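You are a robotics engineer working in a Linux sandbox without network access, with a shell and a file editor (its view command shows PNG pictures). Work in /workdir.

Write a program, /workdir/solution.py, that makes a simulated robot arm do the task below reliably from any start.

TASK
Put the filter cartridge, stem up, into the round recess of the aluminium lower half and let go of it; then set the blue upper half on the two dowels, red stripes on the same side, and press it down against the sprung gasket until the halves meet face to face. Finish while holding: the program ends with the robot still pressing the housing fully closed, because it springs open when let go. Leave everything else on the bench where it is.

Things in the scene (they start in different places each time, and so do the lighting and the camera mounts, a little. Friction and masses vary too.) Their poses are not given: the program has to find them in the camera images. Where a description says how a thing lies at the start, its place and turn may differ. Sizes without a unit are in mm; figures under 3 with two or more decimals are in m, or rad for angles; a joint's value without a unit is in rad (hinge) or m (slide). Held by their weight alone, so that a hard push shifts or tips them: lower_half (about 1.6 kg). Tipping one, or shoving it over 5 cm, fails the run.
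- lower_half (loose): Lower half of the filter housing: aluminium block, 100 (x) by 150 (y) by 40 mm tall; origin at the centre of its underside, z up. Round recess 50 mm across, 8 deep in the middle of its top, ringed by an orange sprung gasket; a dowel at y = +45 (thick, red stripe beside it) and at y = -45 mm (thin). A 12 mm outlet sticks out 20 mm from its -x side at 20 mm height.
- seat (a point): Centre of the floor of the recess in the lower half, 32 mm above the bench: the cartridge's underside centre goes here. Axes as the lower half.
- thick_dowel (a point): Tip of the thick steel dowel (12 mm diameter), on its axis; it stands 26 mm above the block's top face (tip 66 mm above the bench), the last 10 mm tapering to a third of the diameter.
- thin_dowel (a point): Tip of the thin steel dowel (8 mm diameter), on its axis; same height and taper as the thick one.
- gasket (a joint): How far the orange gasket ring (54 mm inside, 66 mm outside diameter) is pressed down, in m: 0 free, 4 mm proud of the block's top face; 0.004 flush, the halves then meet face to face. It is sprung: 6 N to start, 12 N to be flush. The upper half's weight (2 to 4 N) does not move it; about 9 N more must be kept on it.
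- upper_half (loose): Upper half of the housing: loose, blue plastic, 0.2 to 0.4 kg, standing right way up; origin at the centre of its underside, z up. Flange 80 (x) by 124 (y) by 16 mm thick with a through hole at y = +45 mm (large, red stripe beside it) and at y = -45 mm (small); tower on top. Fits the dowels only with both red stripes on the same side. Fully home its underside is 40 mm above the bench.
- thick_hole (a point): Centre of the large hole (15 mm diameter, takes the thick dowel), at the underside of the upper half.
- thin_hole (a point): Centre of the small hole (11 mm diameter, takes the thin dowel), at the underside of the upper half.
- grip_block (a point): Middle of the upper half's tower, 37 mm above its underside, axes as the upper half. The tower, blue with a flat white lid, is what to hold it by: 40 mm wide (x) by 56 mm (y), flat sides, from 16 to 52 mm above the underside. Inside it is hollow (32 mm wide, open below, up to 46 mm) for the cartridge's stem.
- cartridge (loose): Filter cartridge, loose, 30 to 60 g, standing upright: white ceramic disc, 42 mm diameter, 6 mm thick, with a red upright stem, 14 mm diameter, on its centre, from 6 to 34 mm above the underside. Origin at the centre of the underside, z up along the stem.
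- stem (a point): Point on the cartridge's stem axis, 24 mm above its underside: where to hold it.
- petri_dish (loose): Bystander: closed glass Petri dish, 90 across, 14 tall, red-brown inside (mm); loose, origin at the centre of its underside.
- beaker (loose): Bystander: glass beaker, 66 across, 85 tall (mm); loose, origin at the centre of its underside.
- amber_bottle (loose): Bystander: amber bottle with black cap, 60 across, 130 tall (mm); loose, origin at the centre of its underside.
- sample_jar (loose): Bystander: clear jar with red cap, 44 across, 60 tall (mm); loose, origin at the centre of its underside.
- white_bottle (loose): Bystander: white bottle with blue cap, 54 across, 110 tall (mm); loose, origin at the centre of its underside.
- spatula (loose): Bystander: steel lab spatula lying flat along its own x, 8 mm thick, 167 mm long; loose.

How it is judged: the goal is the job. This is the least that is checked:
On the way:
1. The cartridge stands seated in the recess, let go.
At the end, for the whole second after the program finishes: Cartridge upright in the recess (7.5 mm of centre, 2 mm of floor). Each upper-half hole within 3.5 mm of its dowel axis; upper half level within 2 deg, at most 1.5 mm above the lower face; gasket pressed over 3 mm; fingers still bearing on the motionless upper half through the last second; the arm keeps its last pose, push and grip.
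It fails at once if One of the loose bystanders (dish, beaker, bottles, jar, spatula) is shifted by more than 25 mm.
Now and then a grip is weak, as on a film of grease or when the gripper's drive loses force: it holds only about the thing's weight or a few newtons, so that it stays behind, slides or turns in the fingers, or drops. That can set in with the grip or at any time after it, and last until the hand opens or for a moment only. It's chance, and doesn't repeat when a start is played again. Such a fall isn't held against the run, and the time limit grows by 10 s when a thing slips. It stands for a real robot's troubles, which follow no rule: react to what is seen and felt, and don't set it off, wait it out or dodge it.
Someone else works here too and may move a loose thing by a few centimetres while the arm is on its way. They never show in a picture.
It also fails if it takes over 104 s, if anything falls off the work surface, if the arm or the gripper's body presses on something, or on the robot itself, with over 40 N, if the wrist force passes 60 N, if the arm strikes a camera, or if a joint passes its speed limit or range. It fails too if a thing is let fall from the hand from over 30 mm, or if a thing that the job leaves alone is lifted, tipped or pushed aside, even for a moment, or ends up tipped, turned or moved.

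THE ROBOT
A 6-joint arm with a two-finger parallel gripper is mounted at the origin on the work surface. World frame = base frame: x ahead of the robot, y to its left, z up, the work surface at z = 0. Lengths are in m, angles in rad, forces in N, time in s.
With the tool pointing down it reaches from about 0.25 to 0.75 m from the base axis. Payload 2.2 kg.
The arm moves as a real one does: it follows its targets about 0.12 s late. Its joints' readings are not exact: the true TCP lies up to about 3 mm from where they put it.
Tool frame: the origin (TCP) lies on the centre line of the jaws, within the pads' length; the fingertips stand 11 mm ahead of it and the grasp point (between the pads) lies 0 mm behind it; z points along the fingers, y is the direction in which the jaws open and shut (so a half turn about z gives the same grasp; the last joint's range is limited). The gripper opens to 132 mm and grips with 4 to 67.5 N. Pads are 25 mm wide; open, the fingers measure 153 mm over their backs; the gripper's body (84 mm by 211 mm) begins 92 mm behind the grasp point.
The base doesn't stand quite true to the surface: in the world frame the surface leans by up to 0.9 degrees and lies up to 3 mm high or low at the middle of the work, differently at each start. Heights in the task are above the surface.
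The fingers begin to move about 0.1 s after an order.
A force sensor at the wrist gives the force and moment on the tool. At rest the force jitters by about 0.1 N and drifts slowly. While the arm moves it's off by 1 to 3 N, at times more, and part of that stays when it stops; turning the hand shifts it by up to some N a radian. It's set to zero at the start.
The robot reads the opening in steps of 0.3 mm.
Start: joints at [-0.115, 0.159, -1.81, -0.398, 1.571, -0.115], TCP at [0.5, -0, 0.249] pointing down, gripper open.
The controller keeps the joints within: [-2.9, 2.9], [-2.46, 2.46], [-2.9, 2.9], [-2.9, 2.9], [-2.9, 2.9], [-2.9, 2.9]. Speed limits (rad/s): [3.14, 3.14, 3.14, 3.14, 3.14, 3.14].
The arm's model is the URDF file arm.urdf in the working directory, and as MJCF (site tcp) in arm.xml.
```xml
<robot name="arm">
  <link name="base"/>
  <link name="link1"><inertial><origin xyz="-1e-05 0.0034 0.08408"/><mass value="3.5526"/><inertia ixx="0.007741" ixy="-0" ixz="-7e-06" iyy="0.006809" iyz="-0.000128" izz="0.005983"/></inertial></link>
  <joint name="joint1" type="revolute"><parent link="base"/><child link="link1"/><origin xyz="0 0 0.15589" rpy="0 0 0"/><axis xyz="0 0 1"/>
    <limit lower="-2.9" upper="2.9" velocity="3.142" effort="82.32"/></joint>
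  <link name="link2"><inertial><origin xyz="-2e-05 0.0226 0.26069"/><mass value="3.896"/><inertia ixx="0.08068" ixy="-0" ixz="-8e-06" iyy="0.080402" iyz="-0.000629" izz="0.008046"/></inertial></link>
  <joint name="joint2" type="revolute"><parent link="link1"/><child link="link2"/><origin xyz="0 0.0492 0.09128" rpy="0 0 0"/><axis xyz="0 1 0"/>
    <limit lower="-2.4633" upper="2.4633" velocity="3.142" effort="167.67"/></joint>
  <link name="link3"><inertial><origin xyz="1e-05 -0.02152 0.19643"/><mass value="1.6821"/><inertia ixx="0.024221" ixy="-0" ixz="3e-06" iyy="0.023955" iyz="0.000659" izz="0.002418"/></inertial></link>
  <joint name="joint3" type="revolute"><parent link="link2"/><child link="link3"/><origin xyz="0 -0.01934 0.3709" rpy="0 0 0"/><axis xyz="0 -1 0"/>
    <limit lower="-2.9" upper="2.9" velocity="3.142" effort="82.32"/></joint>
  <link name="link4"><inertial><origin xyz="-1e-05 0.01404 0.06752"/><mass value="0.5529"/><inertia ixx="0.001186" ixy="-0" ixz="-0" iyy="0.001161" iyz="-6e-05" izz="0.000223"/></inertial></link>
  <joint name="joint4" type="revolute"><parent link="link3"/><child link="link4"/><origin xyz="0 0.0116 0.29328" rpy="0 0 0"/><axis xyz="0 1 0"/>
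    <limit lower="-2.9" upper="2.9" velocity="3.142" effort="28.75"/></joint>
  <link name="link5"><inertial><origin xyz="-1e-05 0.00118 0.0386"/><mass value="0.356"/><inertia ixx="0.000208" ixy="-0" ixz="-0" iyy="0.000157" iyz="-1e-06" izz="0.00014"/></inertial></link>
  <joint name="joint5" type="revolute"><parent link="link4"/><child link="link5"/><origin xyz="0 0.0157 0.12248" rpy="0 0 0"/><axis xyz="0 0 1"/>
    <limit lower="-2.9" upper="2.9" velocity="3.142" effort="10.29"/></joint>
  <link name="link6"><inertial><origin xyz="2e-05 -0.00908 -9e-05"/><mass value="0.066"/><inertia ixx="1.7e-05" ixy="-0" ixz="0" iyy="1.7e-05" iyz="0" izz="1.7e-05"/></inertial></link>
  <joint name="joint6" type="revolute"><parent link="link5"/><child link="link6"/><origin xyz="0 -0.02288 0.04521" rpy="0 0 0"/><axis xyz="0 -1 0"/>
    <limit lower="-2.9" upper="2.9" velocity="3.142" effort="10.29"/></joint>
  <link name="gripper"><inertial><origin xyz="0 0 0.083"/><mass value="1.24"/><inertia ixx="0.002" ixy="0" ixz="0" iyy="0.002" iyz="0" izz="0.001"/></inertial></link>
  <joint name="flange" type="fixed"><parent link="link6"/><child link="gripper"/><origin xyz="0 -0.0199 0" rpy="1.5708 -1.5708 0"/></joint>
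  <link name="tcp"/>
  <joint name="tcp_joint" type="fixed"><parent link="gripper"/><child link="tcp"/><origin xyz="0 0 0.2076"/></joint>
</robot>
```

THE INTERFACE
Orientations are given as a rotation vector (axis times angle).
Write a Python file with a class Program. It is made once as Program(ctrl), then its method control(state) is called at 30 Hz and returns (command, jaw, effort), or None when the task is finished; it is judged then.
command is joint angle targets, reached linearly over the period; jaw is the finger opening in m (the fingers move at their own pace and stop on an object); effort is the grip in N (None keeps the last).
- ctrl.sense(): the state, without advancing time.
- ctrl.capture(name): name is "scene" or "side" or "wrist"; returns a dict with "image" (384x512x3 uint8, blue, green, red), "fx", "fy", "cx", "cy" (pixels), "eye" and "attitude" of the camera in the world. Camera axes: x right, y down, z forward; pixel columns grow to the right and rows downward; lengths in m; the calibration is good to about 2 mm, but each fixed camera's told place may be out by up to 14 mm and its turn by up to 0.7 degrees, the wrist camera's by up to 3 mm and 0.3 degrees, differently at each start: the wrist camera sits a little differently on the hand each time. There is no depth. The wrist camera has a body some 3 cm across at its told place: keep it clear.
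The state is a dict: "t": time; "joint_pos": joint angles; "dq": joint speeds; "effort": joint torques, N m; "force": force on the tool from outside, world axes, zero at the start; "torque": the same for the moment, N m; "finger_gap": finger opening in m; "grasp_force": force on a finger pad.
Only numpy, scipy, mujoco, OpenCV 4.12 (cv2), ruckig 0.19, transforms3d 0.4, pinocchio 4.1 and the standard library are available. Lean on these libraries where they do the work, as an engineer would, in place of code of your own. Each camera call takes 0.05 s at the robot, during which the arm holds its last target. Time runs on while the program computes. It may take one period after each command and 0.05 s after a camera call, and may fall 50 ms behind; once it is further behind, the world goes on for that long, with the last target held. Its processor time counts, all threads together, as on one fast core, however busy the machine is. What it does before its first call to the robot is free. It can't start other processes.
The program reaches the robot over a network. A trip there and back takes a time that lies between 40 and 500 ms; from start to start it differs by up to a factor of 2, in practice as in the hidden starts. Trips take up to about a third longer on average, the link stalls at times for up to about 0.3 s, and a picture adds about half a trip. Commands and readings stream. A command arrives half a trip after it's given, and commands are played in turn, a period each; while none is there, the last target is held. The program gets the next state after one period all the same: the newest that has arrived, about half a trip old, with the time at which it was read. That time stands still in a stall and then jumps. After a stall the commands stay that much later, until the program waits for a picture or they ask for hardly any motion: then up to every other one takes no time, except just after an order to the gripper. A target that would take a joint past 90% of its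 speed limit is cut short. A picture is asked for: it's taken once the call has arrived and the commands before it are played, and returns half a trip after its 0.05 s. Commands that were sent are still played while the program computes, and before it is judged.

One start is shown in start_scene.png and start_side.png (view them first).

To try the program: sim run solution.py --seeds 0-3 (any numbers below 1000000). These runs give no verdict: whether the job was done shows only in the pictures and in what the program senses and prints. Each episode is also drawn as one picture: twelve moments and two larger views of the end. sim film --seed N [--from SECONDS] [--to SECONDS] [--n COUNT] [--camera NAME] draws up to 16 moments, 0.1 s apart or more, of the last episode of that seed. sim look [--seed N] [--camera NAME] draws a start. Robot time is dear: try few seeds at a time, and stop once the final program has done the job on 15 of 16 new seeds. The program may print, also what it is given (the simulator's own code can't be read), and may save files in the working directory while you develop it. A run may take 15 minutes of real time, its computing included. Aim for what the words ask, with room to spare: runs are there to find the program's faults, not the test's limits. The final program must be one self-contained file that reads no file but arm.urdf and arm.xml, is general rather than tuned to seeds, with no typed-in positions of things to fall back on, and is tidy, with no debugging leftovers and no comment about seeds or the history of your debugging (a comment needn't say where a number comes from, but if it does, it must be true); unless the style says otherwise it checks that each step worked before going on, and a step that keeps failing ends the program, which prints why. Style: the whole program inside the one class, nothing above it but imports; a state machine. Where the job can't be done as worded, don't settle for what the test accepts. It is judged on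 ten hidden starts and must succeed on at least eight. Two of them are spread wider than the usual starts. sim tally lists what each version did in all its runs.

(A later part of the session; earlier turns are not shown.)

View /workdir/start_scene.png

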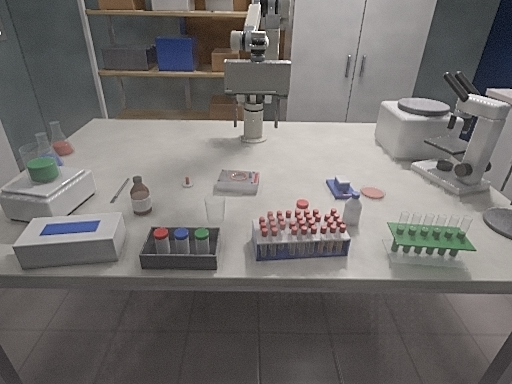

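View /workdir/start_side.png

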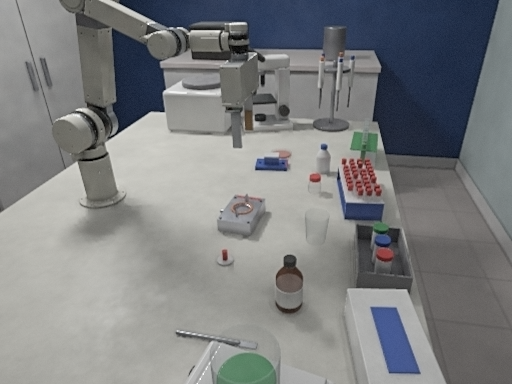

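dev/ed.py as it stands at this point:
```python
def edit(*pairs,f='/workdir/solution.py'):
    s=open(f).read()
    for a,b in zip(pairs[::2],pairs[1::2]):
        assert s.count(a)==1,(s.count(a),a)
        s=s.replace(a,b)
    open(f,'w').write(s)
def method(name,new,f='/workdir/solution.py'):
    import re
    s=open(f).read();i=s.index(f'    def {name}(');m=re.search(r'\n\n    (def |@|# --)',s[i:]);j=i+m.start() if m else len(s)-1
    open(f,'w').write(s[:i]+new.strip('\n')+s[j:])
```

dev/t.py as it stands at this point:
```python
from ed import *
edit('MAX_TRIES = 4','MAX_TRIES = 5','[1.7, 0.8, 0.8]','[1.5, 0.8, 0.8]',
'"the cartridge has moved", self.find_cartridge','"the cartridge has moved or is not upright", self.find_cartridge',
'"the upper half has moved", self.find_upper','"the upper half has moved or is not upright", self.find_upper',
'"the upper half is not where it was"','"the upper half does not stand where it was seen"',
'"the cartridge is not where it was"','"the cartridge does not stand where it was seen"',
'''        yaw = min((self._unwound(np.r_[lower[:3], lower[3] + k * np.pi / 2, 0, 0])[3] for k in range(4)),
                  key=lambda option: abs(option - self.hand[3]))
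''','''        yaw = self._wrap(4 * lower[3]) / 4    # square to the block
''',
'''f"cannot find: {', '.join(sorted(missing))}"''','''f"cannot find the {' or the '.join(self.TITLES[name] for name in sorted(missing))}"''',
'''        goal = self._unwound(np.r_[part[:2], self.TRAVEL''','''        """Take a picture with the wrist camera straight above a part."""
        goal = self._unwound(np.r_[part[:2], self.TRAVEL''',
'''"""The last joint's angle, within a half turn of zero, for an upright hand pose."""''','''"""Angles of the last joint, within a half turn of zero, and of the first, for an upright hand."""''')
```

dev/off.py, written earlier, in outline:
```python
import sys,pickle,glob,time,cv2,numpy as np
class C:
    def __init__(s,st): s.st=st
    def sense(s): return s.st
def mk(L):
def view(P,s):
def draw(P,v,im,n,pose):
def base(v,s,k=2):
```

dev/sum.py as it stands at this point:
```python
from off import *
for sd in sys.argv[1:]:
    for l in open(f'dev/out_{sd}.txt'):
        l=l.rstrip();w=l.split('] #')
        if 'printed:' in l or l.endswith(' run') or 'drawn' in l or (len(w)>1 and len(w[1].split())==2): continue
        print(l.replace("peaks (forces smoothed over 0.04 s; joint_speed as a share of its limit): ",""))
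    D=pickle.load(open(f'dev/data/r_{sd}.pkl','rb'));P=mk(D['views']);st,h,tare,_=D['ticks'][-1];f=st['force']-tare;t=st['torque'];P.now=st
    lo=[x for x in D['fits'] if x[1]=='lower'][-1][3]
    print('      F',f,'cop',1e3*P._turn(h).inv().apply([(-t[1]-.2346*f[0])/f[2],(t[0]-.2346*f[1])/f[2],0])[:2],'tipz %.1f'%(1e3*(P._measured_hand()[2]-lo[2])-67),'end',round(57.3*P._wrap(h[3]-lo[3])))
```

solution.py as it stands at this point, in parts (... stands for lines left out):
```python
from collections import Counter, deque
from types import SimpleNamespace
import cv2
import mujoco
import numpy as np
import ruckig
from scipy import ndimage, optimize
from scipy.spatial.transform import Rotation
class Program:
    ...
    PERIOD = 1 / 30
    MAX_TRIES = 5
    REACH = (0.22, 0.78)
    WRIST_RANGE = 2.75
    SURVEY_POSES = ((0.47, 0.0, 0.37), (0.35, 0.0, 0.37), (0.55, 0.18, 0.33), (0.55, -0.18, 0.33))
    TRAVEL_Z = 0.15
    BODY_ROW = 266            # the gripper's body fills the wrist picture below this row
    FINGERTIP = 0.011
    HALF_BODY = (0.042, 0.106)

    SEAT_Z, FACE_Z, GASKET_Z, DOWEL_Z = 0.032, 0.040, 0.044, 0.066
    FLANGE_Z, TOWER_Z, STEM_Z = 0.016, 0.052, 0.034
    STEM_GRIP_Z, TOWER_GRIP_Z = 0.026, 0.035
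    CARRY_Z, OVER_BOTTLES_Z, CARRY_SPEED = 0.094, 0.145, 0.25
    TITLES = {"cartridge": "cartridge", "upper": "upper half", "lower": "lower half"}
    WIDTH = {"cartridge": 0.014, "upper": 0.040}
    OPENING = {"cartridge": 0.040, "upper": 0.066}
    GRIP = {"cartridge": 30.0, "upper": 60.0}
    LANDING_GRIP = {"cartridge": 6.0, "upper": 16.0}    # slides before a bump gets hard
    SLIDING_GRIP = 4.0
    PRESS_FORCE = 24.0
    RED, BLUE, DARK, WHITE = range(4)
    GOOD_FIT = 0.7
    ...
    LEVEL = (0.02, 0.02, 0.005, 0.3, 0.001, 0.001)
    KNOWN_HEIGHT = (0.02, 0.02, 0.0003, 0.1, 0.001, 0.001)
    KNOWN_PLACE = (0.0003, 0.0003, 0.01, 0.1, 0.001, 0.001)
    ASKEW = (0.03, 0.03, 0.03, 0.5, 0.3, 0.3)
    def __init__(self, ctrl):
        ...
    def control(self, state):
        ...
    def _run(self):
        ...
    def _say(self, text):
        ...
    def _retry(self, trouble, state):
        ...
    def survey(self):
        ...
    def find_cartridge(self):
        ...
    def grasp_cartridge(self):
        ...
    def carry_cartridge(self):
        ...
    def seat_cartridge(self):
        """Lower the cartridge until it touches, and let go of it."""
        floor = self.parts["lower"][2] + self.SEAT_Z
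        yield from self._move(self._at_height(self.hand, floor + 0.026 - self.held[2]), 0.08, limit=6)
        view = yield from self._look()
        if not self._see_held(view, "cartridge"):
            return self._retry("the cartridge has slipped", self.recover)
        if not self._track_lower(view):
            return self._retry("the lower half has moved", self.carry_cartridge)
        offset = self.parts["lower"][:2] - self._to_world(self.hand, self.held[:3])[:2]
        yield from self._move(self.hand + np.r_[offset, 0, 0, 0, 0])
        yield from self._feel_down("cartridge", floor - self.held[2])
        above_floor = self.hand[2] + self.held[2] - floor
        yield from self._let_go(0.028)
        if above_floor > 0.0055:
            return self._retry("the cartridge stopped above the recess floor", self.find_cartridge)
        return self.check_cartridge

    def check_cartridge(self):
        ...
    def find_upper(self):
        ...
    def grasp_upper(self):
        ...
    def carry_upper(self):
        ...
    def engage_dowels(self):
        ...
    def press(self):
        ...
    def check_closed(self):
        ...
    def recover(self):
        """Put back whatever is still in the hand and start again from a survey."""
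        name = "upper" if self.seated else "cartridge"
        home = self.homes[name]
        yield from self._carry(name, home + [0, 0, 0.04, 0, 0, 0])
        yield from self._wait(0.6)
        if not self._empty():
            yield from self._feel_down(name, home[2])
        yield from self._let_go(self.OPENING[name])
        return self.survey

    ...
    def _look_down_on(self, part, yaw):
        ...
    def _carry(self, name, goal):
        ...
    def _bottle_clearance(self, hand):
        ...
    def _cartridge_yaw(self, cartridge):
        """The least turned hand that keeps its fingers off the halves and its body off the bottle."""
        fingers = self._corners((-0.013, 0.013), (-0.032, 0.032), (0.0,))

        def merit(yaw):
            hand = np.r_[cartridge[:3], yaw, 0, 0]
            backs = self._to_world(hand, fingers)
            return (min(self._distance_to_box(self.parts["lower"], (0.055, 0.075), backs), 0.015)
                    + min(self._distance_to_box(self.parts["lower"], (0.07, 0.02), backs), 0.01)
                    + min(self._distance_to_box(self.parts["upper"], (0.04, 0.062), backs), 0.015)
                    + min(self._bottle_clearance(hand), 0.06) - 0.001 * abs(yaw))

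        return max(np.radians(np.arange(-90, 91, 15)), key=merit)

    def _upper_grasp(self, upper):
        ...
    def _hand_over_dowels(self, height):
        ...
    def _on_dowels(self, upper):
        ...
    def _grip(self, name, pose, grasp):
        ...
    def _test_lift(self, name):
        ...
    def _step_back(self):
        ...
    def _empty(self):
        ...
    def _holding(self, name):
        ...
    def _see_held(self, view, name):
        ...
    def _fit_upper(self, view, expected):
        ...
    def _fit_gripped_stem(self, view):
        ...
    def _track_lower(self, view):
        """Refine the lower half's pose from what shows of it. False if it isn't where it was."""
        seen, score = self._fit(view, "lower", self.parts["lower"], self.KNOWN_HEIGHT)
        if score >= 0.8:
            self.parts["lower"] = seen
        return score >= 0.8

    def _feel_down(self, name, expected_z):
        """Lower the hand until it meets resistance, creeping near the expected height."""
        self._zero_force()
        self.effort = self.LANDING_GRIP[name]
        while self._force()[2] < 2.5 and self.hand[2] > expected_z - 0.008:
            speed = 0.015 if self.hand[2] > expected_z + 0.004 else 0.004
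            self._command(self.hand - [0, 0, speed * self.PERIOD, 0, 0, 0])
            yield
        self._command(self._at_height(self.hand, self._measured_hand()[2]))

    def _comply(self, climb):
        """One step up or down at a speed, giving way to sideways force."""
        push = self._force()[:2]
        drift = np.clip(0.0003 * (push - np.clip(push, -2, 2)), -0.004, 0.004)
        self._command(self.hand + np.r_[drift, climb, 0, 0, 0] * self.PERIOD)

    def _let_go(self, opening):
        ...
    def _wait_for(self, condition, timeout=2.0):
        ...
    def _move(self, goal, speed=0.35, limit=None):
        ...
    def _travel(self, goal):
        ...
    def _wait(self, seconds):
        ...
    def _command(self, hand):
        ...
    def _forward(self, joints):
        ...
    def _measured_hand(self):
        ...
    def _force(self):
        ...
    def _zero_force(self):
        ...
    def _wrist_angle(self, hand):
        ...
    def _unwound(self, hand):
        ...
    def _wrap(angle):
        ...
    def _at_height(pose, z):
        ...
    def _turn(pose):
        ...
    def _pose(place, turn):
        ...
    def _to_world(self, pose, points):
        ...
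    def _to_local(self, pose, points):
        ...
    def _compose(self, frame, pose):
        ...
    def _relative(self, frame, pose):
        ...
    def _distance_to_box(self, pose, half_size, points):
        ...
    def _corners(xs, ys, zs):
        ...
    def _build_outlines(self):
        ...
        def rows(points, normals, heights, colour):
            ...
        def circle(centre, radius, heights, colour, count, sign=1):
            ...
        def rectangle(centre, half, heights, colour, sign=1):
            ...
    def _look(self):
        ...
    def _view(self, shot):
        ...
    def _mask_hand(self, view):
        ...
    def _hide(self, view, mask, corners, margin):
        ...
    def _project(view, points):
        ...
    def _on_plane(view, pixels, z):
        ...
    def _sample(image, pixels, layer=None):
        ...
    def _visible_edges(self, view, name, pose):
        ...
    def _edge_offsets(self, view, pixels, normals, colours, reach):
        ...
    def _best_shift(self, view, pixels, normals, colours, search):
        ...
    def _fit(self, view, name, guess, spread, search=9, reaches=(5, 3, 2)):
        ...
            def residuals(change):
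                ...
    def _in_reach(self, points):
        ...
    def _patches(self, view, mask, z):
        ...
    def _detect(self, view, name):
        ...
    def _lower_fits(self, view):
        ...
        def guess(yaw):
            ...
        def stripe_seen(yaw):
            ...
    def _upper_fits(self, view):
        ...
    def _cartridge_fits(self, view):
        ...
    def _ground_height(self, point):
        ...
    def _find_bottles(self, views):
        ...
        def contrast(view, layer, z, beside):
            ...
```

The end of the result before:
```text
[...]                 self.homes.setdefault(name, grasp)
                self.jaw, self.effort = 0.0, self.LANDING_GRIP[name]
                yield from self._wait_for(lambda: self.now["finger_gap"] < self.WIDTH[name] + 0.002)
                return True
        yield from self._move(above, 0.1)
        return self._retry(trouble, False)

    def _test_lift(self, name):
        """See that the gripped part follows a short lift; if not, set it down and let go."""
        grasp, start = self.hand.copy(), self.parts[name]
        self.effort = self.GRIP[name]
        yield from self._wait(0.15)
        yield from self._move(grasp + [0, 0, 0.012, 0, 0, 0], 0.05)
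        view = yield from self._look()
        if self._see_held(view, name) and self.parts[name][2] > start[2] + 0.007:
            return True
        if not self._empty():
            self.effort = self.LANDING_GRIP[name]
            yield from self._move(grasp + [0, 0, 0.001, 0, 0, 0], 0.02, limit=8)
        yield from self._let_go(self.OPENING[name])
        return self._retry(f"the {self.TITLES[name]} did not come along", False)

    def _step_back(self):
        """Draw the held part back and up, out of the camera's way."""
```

```bash
cd /workdir; cat > dev/t.py <<'E'
from ed import *
method('_feel_down','''
    def _feel_down(self, name, expected_z):
        """Creep down until the held part meets resistance or leaves the fingers."""
        self._zero_force()
        self.effort = self.LANDING_GRIP[name]
        least_gap = self.now["finger_gap"] - 0.003
        while self._force()[2] < 2.5 and self.hand[2] > expected_z - 0.008 and self.now["finger_gap"] > least_gap:
            self._command(self.hand - [0, 0, self.CREEP_SPEED * self.PERIOD, 0, 0, 0])
            yield
        self._command(self._at_height(self.hand, self._measured_hand()[2]))
''')
edit('floor + 0.026 -','floor + 0.021 -','home + [0, 0, 0.04,','home + [0, 0, 0.032,',
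'CARRY_Z, OVER_BOTTLES_Z, CARRY_SPEED = 0.094, 0.145, 0.25','CARRY_Z, OVER_BOTTLES_Z = 0.094, 0.145\n    CARRY_SPEED, CREEP_SPEED = 0.25, 0.004','off the bottle."""','off the bottles."""')
E
python dev/t.py; F='grep -vE "^ +\[ *[0-9.]+ s\] [a-z_]+$|printed:|drawn"'; sim run solution.py --seeds 1000-1007 > dev/f1.txt; eval $F dev/f1.txt | sed 's/peaks (.*limit)://'
```

```text
seed 1000: ran (51.92 s, 0.23 s of it while the program computed)
   {'wrist_N': 24.01, 'joint_speed': 0.37}; upsets: ['cartridge was moved 30 mm at 3.4 s']
    [ 24.4 s] cartridge seated, 1.5 mm off centre
    [ 50.5 s] housing closed: pressing with 25 N, seen 2.0 mm off centre, 39.9 mm above the bench
seed 1001: ran (48.18 s, 0.23 s of it while the program computed)
   {'wrist_N': 19.24, 'joint_speed': 0.68}; upsets: ['cartridge was moved 31 mm at 3.7 s']
    [ 23.8 s] cartridge seated, 1.9 mm off centre
    [ 46.8 s] housing closed: pressing with 22 N, seen 1.9 mm off centre, 40.6 mm above the bench
seed 1002: ran (50.66 s, 0.22 s of it while the program computed)
   {'wrist_N': 18.61, 'joint_speed': 0.37}
    [ 22.5 s] cartridge seated, 2.5 mm off centre
    [ 49.3 s] housing closed: pressing with 21 N, seen 1.5 mm off centre, 40.4 mm above the bench
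seed 1003: ran (52.01 s, 0.23 s of it while the program computed)
   {'wrist_N': 22.29, 'joint_speed': 0.58}; upsets: ['cartridge was moved 34 mm at 3.6 s']
    [ 25.1 s] cartridge seated, 1.9 mm off centre
    [ 50.6 s] housing closed: pressing with 24 N, seen 1.4 mm off centre, 40.0 mm above the bench
seed 1004: ran (50.94 s, 0.22 s of it while the program computed)
   {'wrist_N': 21.73, 'joint_speed': 0.42}; upsets: ['cartridge was moved 32 mm at 3.1 s']
    [ 23.8 s] cartridge seated, 2.1 mm off centre
    [ 49.6 s] housing closed: pressing with 23 N, seen 1.8 mm off centre, 40.9 mm above the bench
seed 1005: ran (53.39 s, 0.24 s of it while the program computed)
   {'wrist_N': 23.32, 'joint_speed': 0.63}
    [ 24.2 s] cartridge seated, 3.6 mm off centre
    [ 52.0 s] housing closed: pressing with 24 N, seen 2.1 mm off centre, 40.8 mm above the bench
seed 1006: ran (48.17 s, 0.25 s of it while the program computed)
   {'wrist_N': 22.78, 'joint_speed': 0.46}; upsets: ['cartridge was moved 27 mm at 3.5 s']
    [ 23.4 s] cartridge seated, 1.4 mm off centre
    [ 46.8 s] housing closed: pressing with 24 N, seen 0.3 mm off centre, 39.1 mm above the bench
seed 1007: ran (52.9 s, 0.25 s of it while the program computed)
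   {'wrist_N': 21.0, 'joint_speed': 0.63}; upsets: ['cartridge was moved 19 mm at 3.6 s']
    [ 25.3 s] cartridge seated, 3.2 mm off centre
    [ 51.5 s] housing closed: pressing with 22 N, seen 1.6 mm off centre, 39.9 mm above the bench
8 run
```

```bash
cd /workdir; F='grep -vE "^ +\[ *[0-9.]+ s\] [a-z_]+$|printed:|drawn"'; sim run solution.py --seeds 1008-1015 > dev/f2.txt; eval $F dev/f2.txt | sed 's/peaks (.*limit)://'; grep -h drawn dev/f?.txt | head -20; sim tally solution.py
```

```text
seed 1008: ran (53.98 s, 0.23 s of it while the program computed)
   {'wrist_N': 19.53, 'joint_speed': 0.45}; upsets: ['cartridge was moved 19 mm at 3.4 s']
    [ 25.4 s] cartridge seated, 1.2 mm off centre
    [ 52.6 s] housing closed: pressing with 23 N, seen 1.7 mm off centre, 41.3 mm above the bench
seed 1009: ran (50.29 s, 0.24 s of it while the program computed)
   {'wrist_N': 19.86, 'joint_speed': 0.36}; upsets: ['cartridge was moved 32 mm at 3.6 s']
    [ 25.1 s] cartridge seated, 3.0 mm off centre
    [ 48.9 s] housing closed: pressing with 22 N, seen 1.6 mm off centre, 40.7 mm above the bench
seed 1010: ran (49.21 s, 0.23 s of it while the program computed)
   {'wrist_N': 21.21, 'joint_speed': 0.6}
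    [ 22.4 s] cartridge seated, 1.8 mm off centre
    [ 47.8 s] housing closed: pressing with 24 N, seen 1.2 mm off centre, 39.8 mm above the bench
seed 1011: ran (49.98 s, 0.27 s of it while the program computed)
   {'wrist_N': 19.48, 'joint_speed': 0.44}; upsets: ['cartridge was moved 32 mm at 3.5 s']
    [ 24.9 s] cartridge seated, 2.9 mm off centre
    [ 48.6 s] housing closed: pressing with 22 N, seen 1.8 mm off centre, 41.1 mm above the bench
seed 1012: ran (52.23 s, 0.27 s of it while the program computed)
   {'wrist_N': 20.6, 'joint_speed': 0.32}
    [ 24.2 s] cartridge seated, 2.7 mm off centre
    [ 50.8 s] housing closed: pressing with 23 N, seen 1.2 mm off centre, 40.4 mm above the bench
seed 1013: ran (51.78 s, 0.23 s of it while the program computed)
   {'wrist_N': 21.63, 'joint_speed': 0.43}; upsets: ['cartridge was moved 30 mm at 3.2 s']
    [ 22.9 s] cartridge seated, 2.2 mm off centre
    [ 50.4 s] housing closed: pressing with 24 N, seen 0.9 mm off centre, 40.8 mm above the bench
seed 1014: ran (48.91 s, 0.23 s of it while the program computed)
   {'wrist_N': 22.94, 'joint_speed': 0.6}
    [ 21.9 s] cartridge seated, 2.6 mm off centre
    [ 47.5 s] housing closed: pressing with 26 N, seen 1.4 mm off centre, 40.9 mm above the bench
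seed 1015: ran (69.72 s, 0.26 s of it while the program computed)
   {'wrist_N': 20.65, 'joint_speed': 0.54}; upsets: ['cartridge was moved 29 mm at 3.6 s']
    [ 22.0 s] the cartridge stopped above the recess floor
    [ 43.3 s] cartridge seated, 2.3 mm off centre
    [ 68.3 s] housing closed: pressing with 22 N, seen 1.2 mm off centre, 40.2 mm above the bench
8 run
seed 1000 drawn, picture: /workdir/pics/film_46_1000.png
seed 1001 drawn, picture: /workdir/pics/film_46_1001.png
seed 1002 drawn, picture: /workdir/pics/film_46_1002.png
seed 1003 drawn, picture: /workdir/pics/film_46_1003.png
seed 1004 drawn, picture: /workdir/pics/film_46_1004.png
seed 1005 drawn, picture: /workdir/pics/film_46_1005.png
seed 1006 drawn, picture: /workdir/pics/film_46_1006.png
seed 1007 drawn, picture: /workdir/pics/film_46_1007.png
seed 1008 drawn, picture: /workdir/pics/film_54_1008.png
seed 1009 drawn, picture: /workdir/pics/film_54_1009.png
seed 1010 drawn, picture: /workdir/pics/film_54_1010.png
seed 1011 drawn, picture: /workdir/pics/film_54_1011.png
seed 1012 drawn, picture: /workdir/pics/film_54_1012.png
seed 1013 drawn, picture: /workdir/pics/film_54_1013.png
seed 1014 drawn, picture: /workdir/pics/film_54_1014.png
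seed 1015 drawn, picture: /workdir/pics/film_54_1015.png
versions 1-25: 27 runs
version 26, dev/run_21.py: 1 runs, on seeds 21; peak wrist force 22 N, highest fall 62 mm, largest shift of a thing to be left alone 0 mm
version 27, dev/run_23.py: 1 runs, on seeds 23; peak wrist force 23 N, highest fall 22 mm, largest shift of a thing to be left alone 0 mm
version 28, dev/run_20.py: 1 runs, on seeds 20; peak wrist force 23 N, highest fall 78 mm, largest shift of a thing to be left alone 0 mm
version 29, dev/run_22.py: 1 runs, on seeds 22; peak wrist force 20 N, highest fall 15 mm, largest shift of a thing to be left alone 0 mm
version 30, dev/run_25.py: 1 runs, on seeds 25; peak wrist force 2 N, highest fall 30 mm, largest shift of a thing to be left alone 0 mm
version 31, dev/run_27.py: 1 runs, on seeds 27; peak wrist force 19 N, highest fall 0 mm, largest shift of a thing to be left alone 0 mm
version 32, dev/run_26.py: 1 runs, on seeds 26; peak wrist force 8 N, highest fall 50 mm, largest shift of a thing to be left alone 18 mm
version 33, dev/run_24.py: 1 runs, on seeds 24; peak wrist force 19 N, highest fall 37 mm, largest shift of a thing to be left alone 0 mm
version 34, dev/run_31.py: 1 runs, on seeds 31; peak wrist force 18 N, highest fall 0 mm, largest shift of a thing to be left alone 0 mm
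version 35, dev/run_32.py: 1 runs, on seeds 32; peak wrist force 20 N, highest fall 0 mm, largest shift of a thing to be left alone 0 mm
version 36, dev/run_30.py: 1 runs, on seeds 30; peak wrist force 25 N, highest fall 0 mm, largest shift of a thing to be left alone 0 mm
version 37, solution.py as it stands: 16 runs, on seeds 1000-1015; peak wrist force 24 N, highest fall 0 mm, largest shift of a thing to be left alone 0 mm
```

```bash
cd /workdir; python - <<'E'
import cv2,glob,numpy as np
T=[]
for s in range(1000,1016):
    im=cv2.imread(glob.glob(f'pics/film_*_{s}.png')[0]);T.append(np.hstack([im[790:1030,170:370],im[810:1050,740:1030]]))
cv2.imwrite('dev/z.png',np.vstack([np.hstack(T[i:i+4]) for i in range(0,16,4)]))
E
p=$(sim film --seed 1015 --from 9 --to 25 --n 12 --camera wrist | grep -o '/workdir.*png'); cp $p dev/y.png; tail -24 dev/f2.txt
```

View /workdir/dev/z.png

View /workdir/dev/y.png

```text
    [ 13.7 s] seat_cartridge
    [ 22.0 s] the cartridge stopped above the recess floor
    [ 22.0 s] find_cartridge
    [ 24.2 s] grasp_cartridge
    [ 28.9 s] carry_cartridge
    [ 32.7 s] seat_cartridge
    [ 41.1 s] check_cartridge
    [ 43.3 s] cartridge seated, 2.3 mm off centre
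    [ 43.3 s] find_upper
    [ 45.7 s] grasp_upper
    [ 51.2 s] carry_upper
    [ 55.7 s] engage_dowels
    [ 59.9 s] press
    [ 67.7 s] check_closed
    [ 68.3 s] housing closed: pressing with 22 N, seen 1.2 mm off centre, 40.2 mm above the bench
seed 1008 drawn, picture: /workdir/pics/film_54_1008.png
seed 1009 drawn, picture: /workdir/pics/film_54_1009.png
seed 1010 drawn, picture: /workdir/pics/film_54_1010.png
seed 1011 drawn, picture: /workdir/pics/film_54_1011.png
seed 1012 drawn, picture: /workdir/pics/film_54_1012.png
seed 1013 drawn, picture: /workdir/pics/film_54_1013.png
seed 1014 drawn, picture: /workdir/pics/film_54_1014.png
seed 1015 drawn, picture: /workdir/pics/film_54_1015.png
8 run
```

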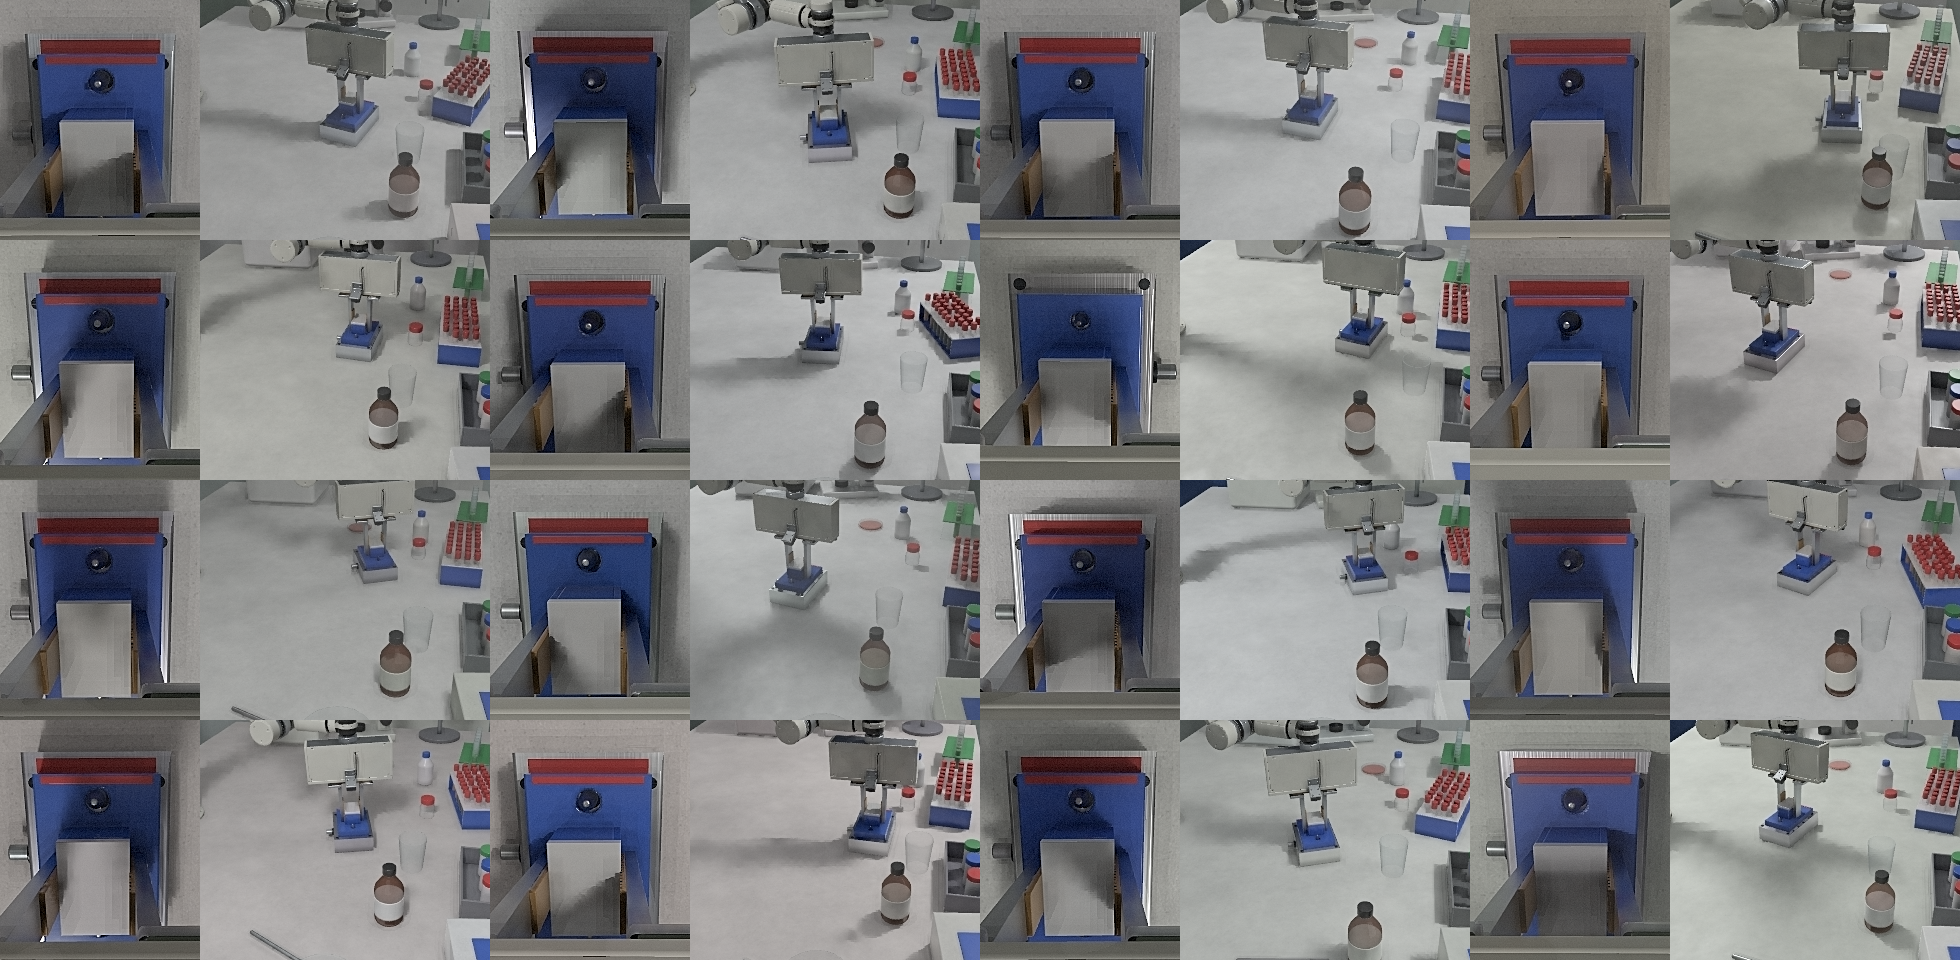

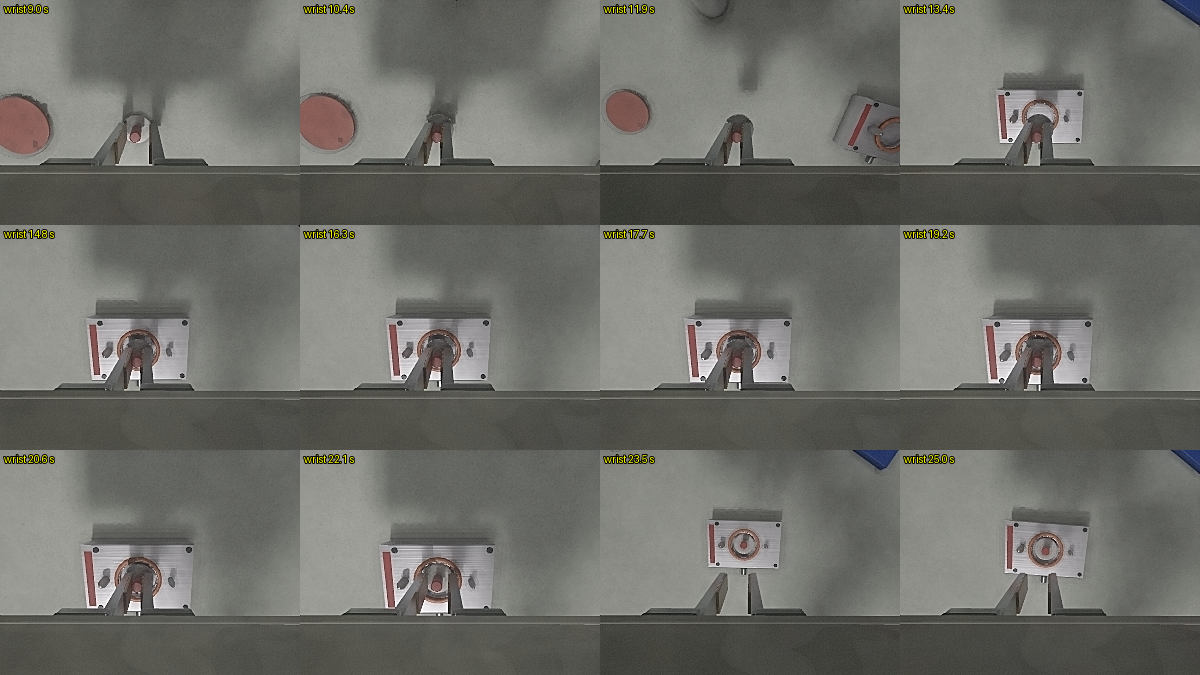

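```bash
cd /workdir; cat > dev/t.py <<'E'
from off import *
R=[]
for sd in [*range(13),21,22,23,26,27,30,31,32]:
    D=pickle.load(open(f'dev/data/r_{sd}.pkl','rb'));P=mk(D['views'])
    t,n,_=[s for s in D['said'] if s[2]=='check_cartridge'][0]
    c=[f for f in D['fits'] if f[1]=='cartridge' and f[0]<n][-1];lo=[f for f in D['fits'] if f[1]=='lower' and f[0]<n][-1][3]
    P.held=P._relative(view(P,D['views'][c[0]]).hand,c[3]);h0=P.held[2];P._see_held(view(P,D['views'][n-1]),'cartridge')
    z=[k[1][2] for k in D['ticks'] if k[3]=='seat_cartridge'][-1];R.append(1e3*(z+P.held[2]-lo[2]-.032))
print(np.round(R,1),np.mean(R),np.std(R))
E
python dev/t.py; grep -nE "seed|pickle|open\(|debug" solution.py; python - <<'E'
import ast,re
s=open('/workdir/solution.py').read();t=ast.parse(s);print([type(n).__name__ for n in t.body])
print('unused',[n for n in re.findall(r'def (\w+)',s)+re.findall(r'\b[A-Z_]{4,}\b',s) if len(re.findall(r'\b'+n+r'\b',s))<2])
E
```

```text
[-2.4 -6.9 -6.5 -2.7  0.5 -3.1  2.4 -4.1 -0.7 -2.6 -0.2 -1.6 -1.1  0.6 -2.   1.8 -1.9  0.6 -5.3  0.3 -6.1] -1.948384321977114 2.618932333286645
['ImportFrom', 'ImportFrom', 'Import', 'Import', 'Import', 'Import', 'ImportFrom', 'ImportFrom', 'ClassDef']
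unused ['__init__', 'RETR_LIST', 'CHAIN_APPROX_NONE']
```

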